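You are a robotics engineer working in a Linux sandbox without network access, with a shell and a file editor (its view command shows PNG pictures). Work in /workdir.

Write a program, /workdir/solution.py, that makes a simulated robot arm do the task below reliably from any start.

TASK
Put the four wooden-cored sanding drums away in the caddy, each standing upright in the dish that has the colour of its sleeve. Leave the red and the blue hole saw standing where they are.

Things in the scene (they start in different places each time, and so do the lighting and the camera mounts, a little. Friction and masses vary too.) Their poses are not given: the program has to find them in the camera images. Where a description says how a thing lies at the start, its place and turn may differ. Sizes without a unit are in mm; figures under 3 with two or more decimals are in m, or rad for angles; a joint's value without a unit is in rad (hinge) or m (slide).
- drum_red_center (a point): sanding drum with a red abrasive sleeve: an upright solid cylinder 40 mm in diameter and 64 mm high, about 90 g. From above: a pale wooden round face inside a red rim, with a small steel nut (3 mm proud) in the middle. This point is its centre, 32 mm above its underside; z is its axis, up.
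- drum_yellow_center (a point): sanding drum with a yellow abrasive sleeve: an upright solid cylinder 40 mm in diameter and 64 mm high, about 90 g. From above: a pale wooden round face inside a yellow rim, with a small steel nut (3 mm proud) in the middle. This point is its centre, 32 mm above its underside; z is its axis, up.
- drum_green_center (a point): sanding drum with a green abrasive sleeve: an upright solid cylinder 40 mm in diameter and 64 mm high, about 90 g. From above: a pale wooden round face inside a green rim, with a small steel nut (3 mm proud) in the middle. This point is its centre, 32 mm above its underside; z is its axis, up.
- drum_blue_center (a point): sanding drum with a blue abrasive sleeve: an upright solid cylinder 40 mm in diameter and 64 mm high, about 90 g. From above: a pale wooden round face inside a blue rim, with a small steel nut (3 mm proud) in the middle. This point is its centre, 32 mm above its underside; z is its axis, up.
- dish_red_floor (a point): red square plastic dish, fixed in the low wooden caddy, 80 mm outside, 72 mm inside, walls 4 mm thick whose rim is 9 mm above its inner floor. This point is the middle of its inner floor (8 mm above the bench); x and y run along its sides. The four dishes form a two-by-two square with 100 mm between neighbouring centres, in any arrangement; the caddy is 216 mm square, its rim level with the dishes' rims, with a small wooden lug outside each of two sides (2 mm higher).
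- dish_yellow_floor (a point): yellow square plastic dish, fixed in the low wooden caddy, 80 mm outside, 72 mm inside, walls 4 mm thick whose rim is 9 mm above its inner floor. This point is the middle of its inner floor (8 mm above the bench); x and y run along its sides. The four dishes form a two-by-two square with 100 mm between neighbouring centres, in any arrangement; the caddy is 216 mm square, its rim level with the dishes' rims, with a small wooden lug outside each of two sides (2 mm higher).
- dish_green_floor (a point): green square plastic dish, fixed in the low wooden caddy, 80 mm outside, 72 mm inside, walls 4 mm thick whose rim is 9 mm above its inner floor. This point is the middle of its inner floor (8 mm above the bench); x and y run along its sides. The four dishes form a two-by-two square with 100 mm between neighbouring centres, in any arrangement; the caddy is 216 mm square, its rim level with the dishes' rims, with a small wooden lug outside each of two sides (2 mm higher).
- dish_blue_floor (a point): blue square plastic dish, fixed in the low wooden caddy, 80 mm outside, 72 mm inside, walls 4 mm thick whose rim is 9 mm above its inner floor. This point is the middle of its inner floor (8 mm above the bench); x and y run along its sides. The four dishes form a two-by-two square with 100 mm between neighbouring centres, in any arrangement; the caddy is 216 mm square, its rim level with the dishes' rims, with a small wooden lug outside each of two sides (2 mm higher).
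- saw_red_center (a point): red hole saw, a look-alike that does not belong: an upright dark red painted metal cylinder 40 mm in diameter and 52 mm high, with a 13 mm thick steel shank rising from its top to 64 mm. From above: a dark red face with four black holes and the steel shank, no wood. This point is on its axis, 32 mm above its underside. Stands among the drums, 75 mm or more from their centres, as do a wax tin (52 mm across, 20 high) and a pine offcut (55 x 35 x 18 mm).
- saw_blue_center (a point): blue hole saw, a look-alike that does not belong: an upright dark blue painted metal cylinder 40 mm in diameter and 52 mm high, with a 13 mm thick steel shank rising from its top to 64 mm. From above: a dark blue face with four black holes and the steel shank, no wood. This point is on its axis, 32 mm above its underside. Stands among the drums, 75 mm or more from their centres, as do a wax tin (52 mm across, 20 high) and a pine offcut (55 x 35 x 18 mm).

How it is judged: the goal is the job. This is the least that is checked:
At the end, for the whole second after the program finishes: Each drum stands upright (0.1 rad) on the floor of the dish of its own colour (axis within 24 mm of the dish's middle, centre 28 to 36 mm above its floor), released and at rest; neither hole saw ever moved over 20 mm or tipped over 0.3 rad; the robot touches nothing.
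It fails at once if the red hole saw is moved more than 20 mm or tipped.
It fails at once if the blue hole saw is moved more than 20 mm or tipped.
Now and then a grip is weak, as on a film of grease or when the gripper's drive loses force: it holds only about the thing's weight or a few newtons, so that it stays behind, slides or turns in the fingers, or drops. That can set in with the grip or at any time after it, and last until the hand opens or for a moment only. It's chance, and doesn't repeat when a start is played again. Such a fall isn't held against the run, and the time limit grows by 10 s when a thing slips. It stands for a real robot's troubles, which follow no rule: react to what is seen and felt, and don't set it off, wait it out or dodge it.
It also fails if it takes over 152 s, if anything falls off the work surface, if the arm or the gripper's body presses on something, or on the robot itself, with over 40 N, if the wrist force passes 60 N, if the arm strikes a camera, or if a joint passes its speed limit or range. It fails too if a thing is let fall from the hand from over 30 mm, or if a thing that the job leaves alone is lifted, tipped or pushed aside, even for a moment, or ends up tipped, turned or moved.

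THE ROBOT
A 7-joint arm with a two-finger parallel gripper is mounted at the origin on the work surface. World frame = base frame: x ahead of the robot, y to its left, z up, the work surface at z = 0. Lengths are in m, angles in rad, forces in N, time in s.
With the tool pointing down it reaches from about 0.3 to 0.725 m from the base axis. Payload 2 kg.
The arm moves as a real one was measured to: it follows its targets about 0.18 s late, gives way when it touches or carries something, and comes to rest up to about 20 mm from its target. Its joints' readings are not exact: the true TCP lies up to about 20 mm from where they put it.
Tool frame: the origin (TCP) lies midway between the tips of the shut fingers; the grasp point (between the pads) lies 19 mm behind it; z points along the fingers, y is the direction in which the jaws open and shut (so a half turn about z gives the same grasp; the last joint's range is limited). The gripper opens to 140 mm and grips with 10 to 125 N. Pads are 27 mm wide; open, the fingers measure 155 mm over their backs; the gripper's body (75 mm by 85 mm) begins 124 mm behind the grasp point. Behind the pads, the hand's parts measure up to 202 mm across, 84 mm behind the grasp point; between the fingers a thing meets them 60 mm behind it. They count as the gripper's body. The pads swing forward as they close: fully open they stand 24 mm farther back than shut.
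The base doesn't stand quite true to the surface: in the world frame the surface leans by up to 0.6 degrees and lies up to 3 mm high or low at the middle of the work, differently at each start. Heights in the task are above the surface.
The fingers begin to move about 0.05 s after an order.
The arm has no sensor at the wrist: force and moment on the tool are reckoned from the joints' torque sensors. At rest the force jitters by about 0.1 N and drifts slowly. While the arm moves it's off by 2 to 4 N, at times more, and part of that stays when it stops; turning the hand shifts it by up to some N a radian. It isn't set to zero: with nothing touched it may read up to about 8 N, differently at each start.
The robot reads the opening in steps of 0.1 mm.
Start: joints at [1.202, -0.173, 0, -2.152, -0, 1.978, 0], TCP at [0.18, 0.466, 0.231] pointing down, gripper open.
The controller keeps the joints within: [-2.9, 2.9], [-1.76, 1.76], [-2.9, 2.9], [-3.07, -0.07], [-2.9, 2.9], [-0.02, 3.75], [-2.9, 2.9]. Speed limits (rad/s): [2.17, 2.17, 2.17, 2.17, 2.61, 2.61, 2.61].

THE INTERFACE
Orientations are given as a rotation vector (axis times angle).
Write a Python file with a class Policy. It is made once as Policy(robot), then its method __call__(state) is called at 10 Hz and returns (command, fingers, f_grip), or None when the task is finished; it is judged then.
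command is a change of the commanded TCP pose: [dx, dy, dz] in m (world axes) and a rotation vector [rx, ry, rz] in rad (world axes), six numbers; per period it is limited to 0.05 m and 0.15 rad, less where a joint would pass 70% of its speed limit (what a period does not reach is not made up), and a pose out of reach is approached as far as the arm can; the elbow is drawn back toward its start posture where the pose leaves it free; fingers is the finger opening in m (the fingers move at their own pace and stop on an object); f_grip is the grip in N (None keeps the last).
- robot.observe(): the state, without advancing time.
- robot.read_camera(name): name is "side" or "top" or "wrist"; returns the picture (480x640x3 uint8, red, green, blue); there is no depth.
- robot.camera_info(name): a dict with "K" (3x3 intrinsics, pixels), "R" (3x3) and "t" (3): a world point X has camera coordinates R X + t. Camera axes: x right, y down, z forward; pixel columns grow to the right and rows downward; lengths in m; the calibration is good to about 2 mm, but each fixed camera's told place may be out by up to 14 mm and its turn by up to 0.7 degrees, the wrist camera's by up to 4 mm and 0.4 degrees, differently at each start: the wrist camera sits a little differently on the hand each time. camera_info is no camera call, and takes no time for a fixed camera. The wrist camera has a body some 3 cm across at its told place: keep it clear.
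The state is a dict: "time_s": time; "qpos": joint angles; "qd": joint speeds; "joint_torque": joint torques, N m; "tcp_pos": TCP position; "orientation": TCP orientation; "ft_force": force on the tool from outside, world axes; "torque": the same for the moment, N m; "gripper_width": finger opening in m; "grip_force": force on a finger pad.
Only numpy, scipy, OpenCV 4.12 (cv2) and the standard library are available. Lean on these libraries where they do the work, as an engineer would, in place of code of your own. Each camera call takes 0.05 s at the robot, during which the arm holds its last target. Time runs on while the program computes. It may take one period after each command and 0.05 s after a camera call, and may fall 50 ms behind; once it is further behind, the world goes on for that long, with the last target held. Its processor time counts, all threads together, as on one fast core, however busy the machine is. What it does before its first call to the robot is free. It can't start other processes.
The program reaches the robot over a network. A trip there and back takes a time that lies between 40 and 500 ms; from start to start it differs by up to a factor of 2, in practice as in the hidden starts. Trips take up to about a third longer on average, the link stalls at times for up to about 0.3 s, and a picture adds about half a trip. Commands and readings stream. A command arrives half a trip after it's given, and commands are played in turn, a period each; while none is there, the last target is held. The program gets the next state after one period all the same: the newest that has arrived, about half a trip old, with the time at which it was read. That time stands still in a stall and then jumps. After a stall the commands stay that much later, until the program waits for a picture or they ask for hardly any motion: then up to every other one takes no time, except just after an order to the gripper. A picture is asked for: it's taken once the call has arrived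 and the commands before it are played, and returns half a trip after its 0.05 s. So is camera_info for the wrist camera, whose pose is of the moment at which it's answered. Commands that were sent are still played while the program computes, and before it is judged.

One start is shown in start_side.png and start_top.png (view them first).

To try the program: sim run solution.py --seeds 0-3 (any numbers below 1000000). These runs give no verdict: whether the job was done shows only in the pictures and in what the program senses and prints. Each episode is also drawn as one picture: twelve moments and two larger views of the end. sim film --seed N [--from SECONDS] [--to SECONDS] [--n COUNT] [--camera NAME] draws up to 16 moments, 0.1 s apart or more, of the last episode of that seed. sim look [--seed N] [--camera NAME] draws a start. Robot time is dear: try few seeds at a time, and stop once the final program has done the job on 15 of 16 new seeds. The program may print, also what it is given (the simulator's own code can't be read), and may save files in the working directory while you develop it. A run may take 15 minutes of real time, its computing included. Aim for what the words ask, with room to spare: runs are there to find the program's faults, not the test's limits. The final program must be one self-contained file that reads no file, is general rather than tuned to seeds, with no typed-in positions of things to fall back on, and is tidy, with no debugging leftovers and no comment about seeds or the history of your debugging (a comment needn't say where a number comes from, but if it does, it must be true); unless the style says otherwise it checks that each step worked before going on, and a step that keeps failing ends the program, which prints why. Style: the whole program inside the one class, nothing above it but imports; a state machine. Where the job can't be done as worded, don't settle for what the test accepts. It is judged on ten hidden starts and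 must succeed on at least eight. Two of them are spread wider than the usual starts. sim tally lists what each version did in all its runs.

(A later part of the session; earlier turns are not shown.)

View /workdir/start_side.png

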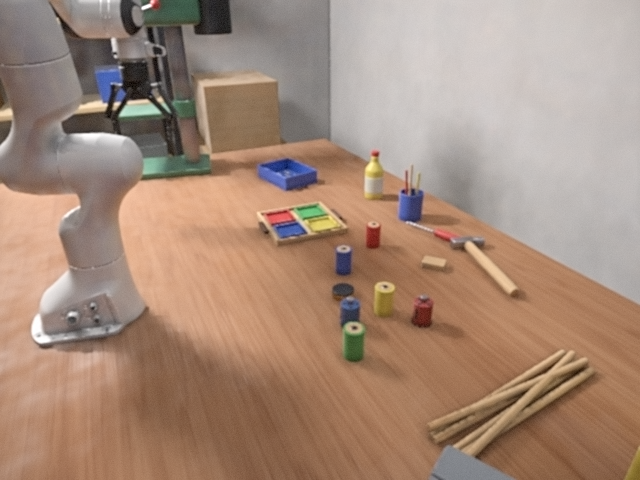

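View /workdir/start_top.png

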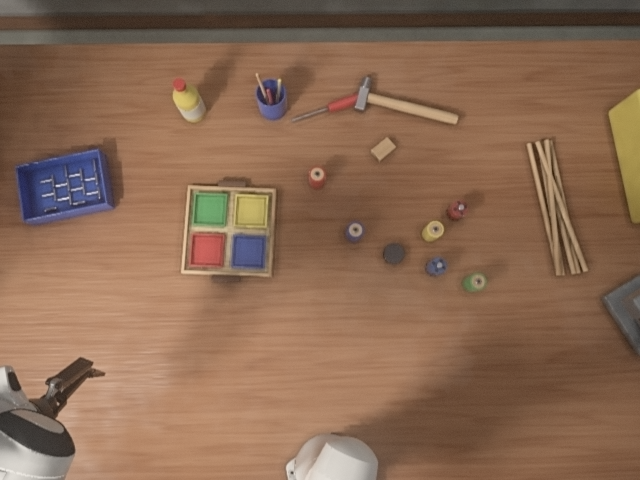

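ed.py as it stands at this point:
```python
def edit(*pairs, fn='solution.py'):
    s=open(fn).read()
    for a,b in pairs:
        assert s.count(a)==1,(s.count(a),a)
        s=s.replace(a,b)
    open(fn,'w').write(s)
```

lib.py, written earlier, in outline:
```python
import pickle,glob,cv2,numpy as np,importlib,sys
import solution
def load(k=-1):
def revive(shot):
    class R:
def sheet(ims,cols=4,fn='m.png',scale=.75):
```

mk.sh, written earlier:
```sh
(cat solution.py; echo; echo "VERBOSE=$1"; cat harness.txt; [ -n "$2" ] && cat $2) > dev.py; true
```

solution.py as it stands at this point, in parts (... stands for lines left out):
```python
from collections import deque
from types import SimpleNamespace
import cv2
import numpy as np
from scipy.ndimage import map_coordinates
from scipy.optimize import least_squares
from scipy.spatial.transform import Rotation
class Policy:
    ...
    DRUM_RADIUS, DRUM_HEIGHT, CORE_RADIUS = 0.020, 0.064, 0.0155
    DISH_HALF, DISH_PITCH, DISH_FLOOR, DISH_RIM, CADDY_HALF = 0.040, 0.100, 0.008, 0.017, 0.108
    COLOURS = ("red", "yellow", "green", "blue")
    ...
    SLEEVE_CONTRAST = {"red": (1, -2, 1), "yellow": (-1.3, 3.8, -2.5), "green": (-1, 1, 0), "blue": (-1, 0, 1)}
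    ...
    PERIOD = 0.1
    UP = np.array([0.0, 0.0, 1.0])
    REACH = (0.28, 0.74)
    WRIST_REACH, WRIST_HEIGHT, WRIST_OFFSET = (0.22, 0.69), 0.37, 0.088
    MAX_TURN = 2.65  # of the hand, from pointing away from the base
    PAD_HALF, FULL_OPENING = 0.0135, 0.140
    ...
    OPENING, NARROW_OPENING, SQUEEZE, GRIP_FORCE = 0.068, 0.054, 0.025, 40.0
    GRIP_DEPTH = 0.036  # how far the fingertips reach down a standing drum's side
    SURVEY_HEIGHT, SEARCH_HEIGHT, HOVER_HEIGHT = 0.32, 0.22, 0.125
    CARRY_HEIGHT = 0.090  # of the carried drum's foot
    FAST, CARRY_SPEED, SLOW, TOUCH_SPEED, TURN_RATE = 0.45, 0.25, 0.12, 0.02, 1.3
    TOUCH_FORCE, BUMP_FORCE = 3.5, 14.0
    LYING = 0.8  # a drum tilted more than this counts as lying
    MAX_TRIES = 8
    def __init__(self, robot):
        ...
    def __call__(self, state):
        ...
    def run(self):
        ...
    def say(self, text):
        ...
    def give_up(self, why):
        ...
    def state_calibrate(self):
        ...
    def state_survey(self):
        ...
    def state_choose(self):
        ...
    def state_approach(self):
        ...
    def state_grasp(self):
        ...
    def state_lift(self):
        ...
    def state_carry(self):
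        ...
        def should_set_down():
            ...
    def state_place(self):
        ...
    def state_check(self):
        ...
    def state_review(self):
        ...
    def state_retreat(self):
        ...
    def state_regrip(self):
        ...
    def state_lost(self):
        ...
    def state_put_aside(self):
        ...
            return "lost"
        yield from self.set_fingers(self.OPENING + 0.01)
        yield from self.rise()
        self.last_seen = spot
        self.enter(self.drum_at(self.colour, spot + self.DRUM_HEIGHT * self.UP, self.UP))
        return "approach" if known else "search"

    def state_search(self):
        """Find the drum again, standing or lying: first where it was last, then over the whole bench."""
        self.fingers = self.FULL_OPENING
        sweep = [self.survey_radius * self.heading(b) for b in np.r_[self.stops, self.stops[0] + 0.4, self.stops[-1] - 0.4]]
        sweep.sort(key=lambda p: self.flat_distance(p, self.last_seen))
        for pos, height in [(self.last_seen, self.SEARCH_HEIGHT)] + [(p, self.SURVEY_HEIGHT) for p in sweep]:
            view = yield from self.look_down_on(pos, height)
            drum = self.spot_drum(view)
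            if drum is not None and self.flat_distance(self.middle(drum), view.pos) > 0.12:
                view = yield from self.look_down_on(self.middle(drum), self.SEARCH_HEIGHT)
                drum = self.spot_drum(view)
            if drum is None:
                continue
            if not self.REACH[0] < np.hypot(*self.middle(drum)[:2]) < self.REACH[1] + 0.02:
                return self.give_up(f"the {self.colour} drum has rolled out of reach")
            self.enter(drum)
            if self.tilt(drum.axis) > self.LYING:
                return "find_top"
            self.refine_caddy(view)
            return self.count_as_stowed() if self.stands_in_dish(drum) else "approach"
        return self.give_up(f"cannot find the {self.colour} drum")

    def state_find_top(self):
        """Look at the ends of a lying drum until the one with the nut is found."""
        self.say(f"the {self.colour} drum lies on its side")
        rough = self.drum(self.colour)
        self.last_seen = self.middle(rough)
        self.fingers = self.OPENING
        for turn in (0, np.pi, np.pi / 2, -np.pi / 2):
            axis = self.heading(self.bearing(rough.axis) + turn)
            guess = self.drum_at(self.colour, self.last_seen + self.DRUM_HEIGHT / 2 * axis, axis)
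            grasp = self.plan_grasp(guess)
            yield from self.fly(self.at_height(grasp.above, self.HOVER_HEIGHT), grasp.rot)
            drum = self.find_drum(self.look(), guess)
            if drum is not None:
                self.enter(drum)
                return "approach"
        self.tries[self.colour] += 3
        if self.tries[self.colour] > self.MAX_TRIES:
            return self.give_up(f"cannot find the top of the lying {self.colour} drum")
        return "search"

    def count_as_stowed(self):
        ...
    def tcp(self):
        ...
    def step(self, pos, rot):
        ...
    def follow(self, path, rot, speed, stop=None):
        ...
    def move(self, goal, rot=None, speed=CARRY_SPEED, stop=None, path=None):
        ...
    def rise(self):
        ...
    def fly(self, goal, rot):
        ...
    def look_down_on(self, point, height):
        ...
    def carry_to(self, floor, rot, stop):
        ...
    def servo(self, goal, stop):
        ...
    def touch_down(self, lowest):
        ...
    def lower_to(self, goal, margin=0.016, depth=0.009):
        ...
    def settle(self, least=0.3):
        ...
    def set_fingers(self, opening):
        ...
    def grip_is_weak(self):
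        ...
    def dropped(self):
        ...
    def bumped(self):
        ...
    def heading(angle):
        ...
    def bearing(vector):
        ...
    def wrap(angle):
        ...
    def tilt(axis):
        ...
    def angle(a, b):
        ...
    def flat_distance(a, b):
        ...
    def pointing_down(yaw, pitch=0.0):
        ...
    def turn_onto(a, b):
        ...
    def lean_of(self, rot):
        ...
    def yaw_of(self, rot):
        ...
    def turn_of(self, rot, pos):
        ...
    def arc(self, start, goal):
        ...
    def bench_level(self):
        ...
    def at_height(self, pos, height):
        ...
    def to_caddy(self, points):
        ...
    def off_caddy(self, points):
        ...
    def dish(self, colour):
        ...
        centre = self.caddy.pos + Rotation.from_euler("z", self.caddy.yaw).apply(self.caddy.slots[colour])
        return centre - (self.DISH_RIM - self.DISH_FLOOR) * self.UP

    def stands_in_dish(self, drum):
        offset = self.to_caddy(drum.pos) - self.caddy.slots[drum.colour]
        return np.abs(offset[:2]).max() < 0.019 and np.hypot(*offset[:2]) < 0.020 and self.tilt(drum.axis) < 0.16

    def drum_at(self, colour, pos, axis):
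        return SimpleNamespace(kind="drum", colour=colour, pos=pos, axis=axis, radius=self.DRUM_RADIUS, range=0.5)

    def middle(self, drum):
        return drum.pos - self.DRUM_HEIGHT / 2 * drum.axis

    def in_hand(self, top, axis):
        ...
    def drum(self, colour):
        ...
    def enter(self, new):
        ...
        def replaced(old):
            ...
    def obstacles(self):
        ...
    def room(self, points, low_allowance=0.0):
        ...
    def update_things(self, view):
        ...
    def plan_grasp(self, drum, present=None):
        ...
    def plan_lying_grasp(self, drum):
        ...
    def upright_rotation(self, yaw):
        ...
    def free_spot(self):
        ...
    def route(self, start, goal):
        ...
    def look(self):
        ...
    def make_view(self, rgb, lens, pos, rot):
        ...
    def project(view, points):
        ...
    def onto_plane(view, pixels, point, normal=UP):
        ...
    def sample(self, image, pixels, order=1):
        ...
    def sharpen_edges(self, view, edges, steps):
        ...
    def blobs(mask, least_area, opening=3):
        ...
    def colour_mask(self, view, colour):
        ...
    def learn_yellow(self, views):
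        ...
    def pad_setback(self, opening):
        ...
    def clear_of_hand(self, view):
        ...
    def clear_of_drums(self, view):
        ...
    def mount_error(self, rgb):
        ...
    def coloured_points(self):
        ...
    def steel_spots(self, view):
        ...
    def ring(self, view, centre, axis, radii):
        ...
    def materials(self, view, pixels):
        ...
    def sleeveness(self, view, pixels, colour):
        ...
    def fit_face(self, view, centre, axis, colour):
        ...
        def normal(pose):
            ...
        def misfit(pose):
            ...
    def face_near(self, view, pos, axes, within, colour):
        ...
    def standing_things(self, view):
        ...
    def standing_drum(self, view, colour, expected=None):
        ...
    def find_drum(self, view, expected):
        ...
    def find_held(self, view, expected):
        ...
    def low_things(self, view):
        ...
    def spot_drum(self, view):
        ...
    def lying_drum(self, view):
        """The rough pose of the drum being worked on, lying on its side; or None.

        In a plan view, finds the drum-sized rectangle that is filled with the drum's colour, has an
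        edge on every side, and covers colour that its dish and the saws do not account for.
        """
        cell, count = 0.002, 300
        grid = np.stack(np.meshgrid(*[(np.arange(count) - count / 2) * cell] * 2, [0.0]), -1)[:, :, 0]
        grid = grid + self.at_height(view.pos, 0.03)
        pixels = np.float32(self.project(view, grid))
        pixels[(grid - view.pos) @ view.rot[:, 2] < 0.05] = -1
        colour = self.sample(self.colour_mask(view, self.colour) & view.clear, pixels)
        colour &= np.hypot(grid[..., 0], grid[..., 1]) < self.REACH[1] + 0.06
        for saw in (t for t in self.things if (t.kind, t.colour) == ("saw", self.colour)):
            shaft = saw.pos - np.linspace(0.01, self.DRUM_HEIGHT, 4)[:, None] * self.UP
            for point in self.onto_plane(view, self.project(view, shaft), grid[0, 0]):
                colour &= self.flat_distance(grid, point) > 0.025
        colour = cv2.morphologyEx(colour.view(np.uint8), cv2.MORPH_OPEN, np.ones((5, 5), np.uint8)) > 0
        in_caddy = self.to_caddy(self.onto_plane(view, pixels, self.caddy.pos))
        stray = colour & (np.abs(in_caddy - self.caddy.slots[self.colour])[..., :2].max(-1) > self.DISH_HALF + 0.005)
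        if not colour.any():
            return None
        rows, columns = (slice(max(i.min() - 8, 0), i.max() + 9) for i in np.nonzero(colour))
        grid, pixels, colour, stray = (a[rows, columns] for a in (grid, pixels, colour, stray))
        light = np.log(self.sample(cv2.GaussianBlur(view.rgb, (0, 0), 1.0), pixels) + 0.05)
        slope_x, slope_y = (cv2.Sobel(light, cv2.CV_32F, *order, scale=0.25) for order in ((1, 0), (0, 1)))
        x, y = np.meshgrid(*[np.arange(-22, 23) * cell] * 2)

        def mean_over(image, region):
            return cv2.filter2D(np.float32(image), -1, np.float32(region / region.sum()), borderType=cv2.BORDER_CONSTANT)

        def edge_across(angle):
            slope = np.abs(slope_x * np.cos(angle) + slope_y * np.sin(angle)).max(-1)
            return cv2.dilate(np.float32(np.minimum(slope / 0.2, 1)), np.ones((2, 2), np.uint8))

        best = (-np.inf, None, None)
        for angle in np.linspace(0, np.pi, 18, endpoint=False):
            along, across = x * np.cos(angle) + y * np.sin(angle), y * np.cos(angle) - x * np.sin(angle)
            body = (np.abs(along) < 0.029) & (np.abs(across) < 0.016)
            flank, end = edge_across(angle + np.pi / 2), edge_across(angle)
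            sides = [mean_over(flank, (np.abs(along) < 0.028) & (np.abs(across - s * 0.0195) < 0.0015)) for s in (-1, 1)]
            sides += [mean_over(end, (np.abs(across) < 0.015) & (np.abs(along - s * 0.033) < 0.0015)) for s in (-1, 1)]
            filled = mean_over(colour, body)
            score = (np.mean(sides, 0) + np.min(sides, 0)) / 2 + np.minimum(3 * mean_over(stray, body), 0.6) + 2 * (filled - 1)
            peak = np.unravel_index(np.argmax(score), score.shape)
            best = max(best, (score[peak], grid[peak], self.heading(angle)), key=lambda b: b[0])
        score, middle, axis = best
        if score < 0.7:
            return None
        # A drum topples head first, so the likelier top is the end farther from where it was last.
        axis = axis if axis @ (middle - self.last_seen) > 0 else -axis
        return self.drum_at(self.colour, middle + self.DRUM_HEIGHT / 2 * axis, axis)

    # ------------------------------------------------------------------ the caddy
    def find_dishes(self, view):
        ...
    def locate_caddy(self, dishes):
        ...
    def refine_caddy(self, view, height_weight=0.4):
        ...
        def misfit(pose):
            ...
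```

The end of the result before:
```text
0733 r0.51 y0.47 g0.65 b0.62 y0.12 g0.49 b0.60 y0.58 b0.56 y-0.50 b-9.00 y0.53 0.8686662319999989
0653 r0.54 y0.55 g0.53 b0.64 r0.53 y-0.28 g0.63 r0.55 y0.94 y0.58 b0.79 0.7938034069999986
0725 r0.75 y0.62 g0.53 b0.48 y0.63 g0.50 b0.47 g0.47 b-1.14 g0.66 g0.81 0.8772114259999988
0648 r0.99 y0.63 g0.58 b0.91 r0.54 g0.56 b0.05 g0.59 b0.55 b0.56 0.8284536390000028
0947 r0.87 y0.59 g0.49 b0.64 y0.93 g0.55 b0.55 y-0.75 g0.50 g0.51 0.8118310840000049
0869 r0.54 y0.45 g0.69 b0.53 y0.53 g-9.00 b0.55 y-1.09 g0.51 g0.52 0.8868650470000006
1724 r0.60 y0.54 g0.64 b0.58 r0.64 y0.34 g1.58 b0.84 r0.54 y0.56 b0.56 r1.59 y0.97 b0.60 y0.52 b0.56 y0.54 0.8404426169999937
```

```bash
cd /workdir; python3 - <<'E'
from ed import edit
s=open('solution.py').read()
def between(a,b,new):
    global s
    i=s.index(a); j=s.index(b,i); s=s[:i]+new+s[j:]
between("    def state_search(","    def state_find_top(",'''    def state_search(self):
        """Find the drum again, standing or lying: first where it was last, then over the whole bench."""
        self.fingers = self.FULL_OPENING
        bearings = np.r_[self.stops, self.stops[0] + 0.4, self.stops[-1] - 0.4]
        sweep = sorted(self.survey_radius * self.heading(bearings), key=lambda p: self.flat_distance(p, self.last_seen))
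        drum = None
        for pos, height in [(self.last_seen, self.SEARCH_HEIGHT)] + [(p, self.SURVEY_HEIGHT) for p in sweep]:
            view = yield from self.look_down_on(pos, height)
            found = self.spot_drum(view)
            if found is not None and found.score > 0.85 and self.flat_distance(self.middle(found), view.pos) > 0.15:
                view = yield from self.look_down_on(self.middle(found), self.SEARCH_HEIGHT)
                found = self.spot_drum(view)
            if found is not None and (drum is None or found.score > drum.score):
                drum = found
            if drum is not None and drum.score > 1.0:
                break
        if drum is None:
            return self.give_up(f"cannot find the {self.colour} drum")
        if not self.REACH[0] < np.hypot(*self.middle(drum)[:2]) < self.REACH[1] + 0.02:
            return self.give_up(f"the {self.colour} drum has rolled out of reach")
        self.enter(drum)
        if self.tilt(drum.axis) > self.LYING:
            return "find_top"
        self.refine_caddy(view)
        return self.count_as_stowed() if self.stands_in_dish(drum) else "approach"

''')
open('solution.py','w').write(s)
edit(
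('''    def drum_at(self, colour, pos, axis):
        return SimpleNamespace(kind="drum", colour=colour, pos=pos, axis=axis, radius=self.DRUM_RADIUS, range=0.5)''','''    def drum_at(self, colour, pos, axis, score=np.inf):
        """A drum for the map; score tells how sure the sighting is, range from how far it was made."""
        return SimpleNamespace(kind="drum", colour=colour, pos=pos, axis=axis, radius=self.DRUM_RADIUS, score=score, range=0.5)'''),
("middle + self.DRUM_HEIGHT / 2 * axis, axis)\n\n    # ---","middle + self.DRUM_HEIGHT / 2 * axis, axis, score)\n\n    # ---"),
)
edit(("getattr(v,'score',None), f and (","f and (f.score, "),fn='harness.txt')
E
cat > drop.txt <<'E'

H=Policy
class Policy(H):
    """dev only: forces a drop near the caddy"""
    opened=0; done=()
    def __call__(s, st):
        out=super().__call__(st)
        if out is None: return None
        if s.name=='carry' and not s.done:
            k=int(s.lens[0,0]*1000)
            if s.colour==('yellow','blue','red','yellow')[k%4] and s.flat_distance(s.tcp()[0],s.dish(s.colour))<(0.07,0.10,0.16)[k%3]:
                s.done+=(s.colour,); s.opened=4; print('FORCED DROP',st['time_s'])
        if s.opened:
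            s.opened-=1; return out[0],0.05,out[2]
        return out
E
sh mk.sh 0 drop.txt; sim run dev.py --seeds 9-12 | grep -v "touch:\|in dish True"
```

```text
seed 9: stopped at 152.01 s: out of time (152.01 s, 3.06 s of it while the program computed)
  peaks (forces smoothed over 0.04 s; joint_speed as a share of its limit): {'wrist_N': 13.42, 'joint_speed': 0.56}
  printed:
    mount err [0.     0.0013 0.004 ] trip 0.17
        yellow 36.19999 ['d', 'd', 'l', 's', 's', 'd', 'd'] level 0.006
    FORCED DROP 17.2667
      18.5 s: the yellow drum slipped out of the fingers
        lying (np.float32(0.8264936), array([0.5358, 0.2434, 0.036 ]), array([ 0.1736, -0.9848, -0.    ]))
        lying (np.float32(0.71742934), array([0.5345, 0.2444, 0.036 ]), array([ 0.1736, -0.9848, -0.    ]))
        lying (np.float32(0.9217714), array([0.5711, 0.2742, 0.036 ]), array([-0.342 ,  0.9397,  0.    ]))
        lying (np.float32(0.86432993), array([0.5359, 0.2419, 0.036 ]), array([ 0.1736, -0.9848, -0.    ]))
        lying (np.float32(1.1293894), array([0.5602, 0.2201, 0.036 ]), array([ 0.1736, -0.9848, -0.    ]))
        lying (np.float32(0.78932095), array([0.5335, 0.2446, 0.036 ]), array([ 0.1736, -0.9848, -0.    ]))
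        lying None
        lying None
      37.1 s: the yellow drum lies on its side
        held None
      55.4 s: the yellow drum is not upright in the hand; setting it on the bench
        lying (np.float32(1.555146), array([0.395 , 0.3195, 0.036 ]), array([ 0.6428, -0.766 , -0.    ]))
      67.3 s: the yellow drum lies on its side
      85.2 s: the yellow drum is not upright in the hand; setting it on the bench
     114.4 s: the yellow drum stands in its dish
     132.0 s: the red drum stands in its dish
    data/run_1799222316.45.pkl
     151.3 s: the green drum stands in its dish
seed 10: ran (143.85 s, 3.02 s of it while the program computed)
  peaks (forces smoothed over 0.04 s; joint_speed as a share of its limit): {'wrist_N': 6.52, 'joint_speed': 0.7}
  printed:
    mount err [-0.0027 -0.0033  0.001 ] trip 0.09
        yellow 44.07746 ['l', 'd', 's', 'l', 'd', 's', 'l', 'd', 'd', 'l'] level 0.011
      25.6 s: the green drum stands in its dish
      42.3 s: the red drum stands in its dish
    FORCED DROP 55.2083
      56.4 s: the yellow drum slipped out of the fingers
        lying (np.float32(1.3164679), array([0.4807, 0.0159, 0.0362]), array([-0.5  , -0.866, -0.   ]))
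      58.4 s: the yellow drum lies on its side
        lying (np.float32(1.6), array([0.4728, 0.0137, 0.0362]), array([-0.5  , -0.866, -0.   ]))
      80.9 s: the yellow drum lies on its side
        lying (np.float32(1.6), array([0.472 , 0.0142, 0.0362]), array([0.5  , 0.866, 0.   ]))
     106.2 s: the yellow drum lies on its side
        lying (np.float32(1.6), array([0.4727, 0.0128, 0.0362]), array([0.5  , 0.866, 0.   ]))
     124.7 s: the yellow drum lies on its side
     142.4 s: giving up: cannot find the top of the lying yellow drum
    data/run_1799222278.92.pkl
seed 11: ran (109.61 s, 2.5 s of it while the program computed)
  peaks (forces smoothed over 0.04 s; joint_speed as a share of its limit): {'wrist_N': 5.58, 'joint_speed': 0.71}
  printed:
    mount err [-0.0035  0.0013  0.0018] trip 0.12
        yellow 44.313652 ['l', 'l', 's', 'd', 'd', 's', 'd', 'd', 'l'] level 0.008
      25.4 s: the green drum stands in its dish
    FORCED DROP 38.125
      39.4 s: the yellow drum slipped out of the fingers
        lying (np.float32(1.5504618), array([0.5626, 0.2179, 0.0351]), array([-0.5  , -0.866, -0.   ]))
        lying (np.float32(1.5982643), array([0.5592, 0.2167, 0.0351]), array([-0.342 , -0.9397, -0.    ]))
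      43.9 s: the yellow drum lies on its side
        lying (np.float32(1.5983889), array([0.5592, 0.2177, 0.0351]), array([0.342 , 0.9397, 0.    ]))
      66.5 s: the yellow drum lies on its side
        lying (np.float32(1.6), array([0.5596, 0.2171, 0.0351]), array([-0.342 , -0.9397, -0.    ]))
      88.2 s: the yellow drum lies on its side
     108.1 s: giving up: cannot find the top of the lying yellow drum
    data/run_1799222217.26.pkl
seed 12: stopped at 152.01 s: out of time (152.01 s, 1.45 s of it while the program computed)
  peaks (forces smoothed over 0.04 s; joint_speed as a share of its limit): {'wrist_N': 7.28, 'joint_speed': 0.63}
  printed:
    mount err [ 0.0005 -0.001   0.0057] trip 0.11
        yellow 42.71096 ['s', 'l', 'l', 's', 'd', 'd', 'l', 'l', 'd', 'd', 's', 'l'] level 0.018
      21.8 s: the blue drum stands in its dish
      38.9 s: the red drum stands in its dish
    FORCED DROP 51.275
      52.5 s: the yellow drum slipped out of the fingers
        lying (np.float32(0.97385335), array([0.4694, 0.0199, 0.0388]), array([-0., -1., -0.]))
        lying (np.float32(1.4295901), array([0.4667, 0.0205, 0.0388]), array([-0., -1., -0.]))
      56.3 s: the yellow drum lies on its side
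      67.5 s: the yellow drum is not upright in the hand; setting it on the bench
      95.2 s: the yellow drum stands in its dish
     116.1 s: the green drum stands in its dish
        in dish False [-0.0005 -0.0039  0.0503] tilt 0.175
        in dish False [ 0.0003 -0.0019  0.054 ] tilt 0.194
        held None
     129.3 s: the yellow drum is not upright in the hand; setting it on the bench
        in dish False [-0.1268 -0.1343  0.0367] tilt 0.129
     146.5 s: no firm grip on the yellow drum
    data/run_1799222308.79.pkl
seed 9 drawn, picture: /workdir/pics/film_16_9.png
seed 10 drawn, picture: /workdir/pics/film_16_10.png
seed 11 drawn, picture: /workdir/pics/film_16_11.png
seed 12 drawn, picture: /workdir/pics/film_16_12.png
4 run
```

```bash
cd /workdir; cat > an14.py <<'E'
from lib import *
T=[];U=[]
def add(s,c=None):
    p,v=revive(s); im=s['rgb'][...,::-1].copy(); cv2.putText(im,f"{s['name']} {p.state['time_s']:.1f}",(130,35),0,.7,(255,255,255),2)
    g=np.stack(np.meshgrid(np.arange(640.),np.arange(480.)),-1)
    m=cv2.applyColorMap(np.uint8(np.clip(p.sleeveness(v,g,'yellow')*650+60,0,255)),cv2.COLORMAP_TURBO)
    T.append(np.hstack([im[:400,120:520],m[:400,120:520]]))
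def pick(k,name,idx,t=0):
    log,sh=load(k); L=[s for s in sh if s['name']==name and s['attrs']['state']['time_s']>t]
    for i in idx: add(L[i])
pick('2278','find_top',[0,1]); pick('2217','find_top',[0,1]); pick('2316','search',[0]); pick('2316','lift',[1]); pick('2308','review',[0]); pick('2308','lift',[0],120); pick('2308','approach',[-1])
sheet(T,3,scale=.8)
E
python3 an14.py
```

View /workdir/m.png

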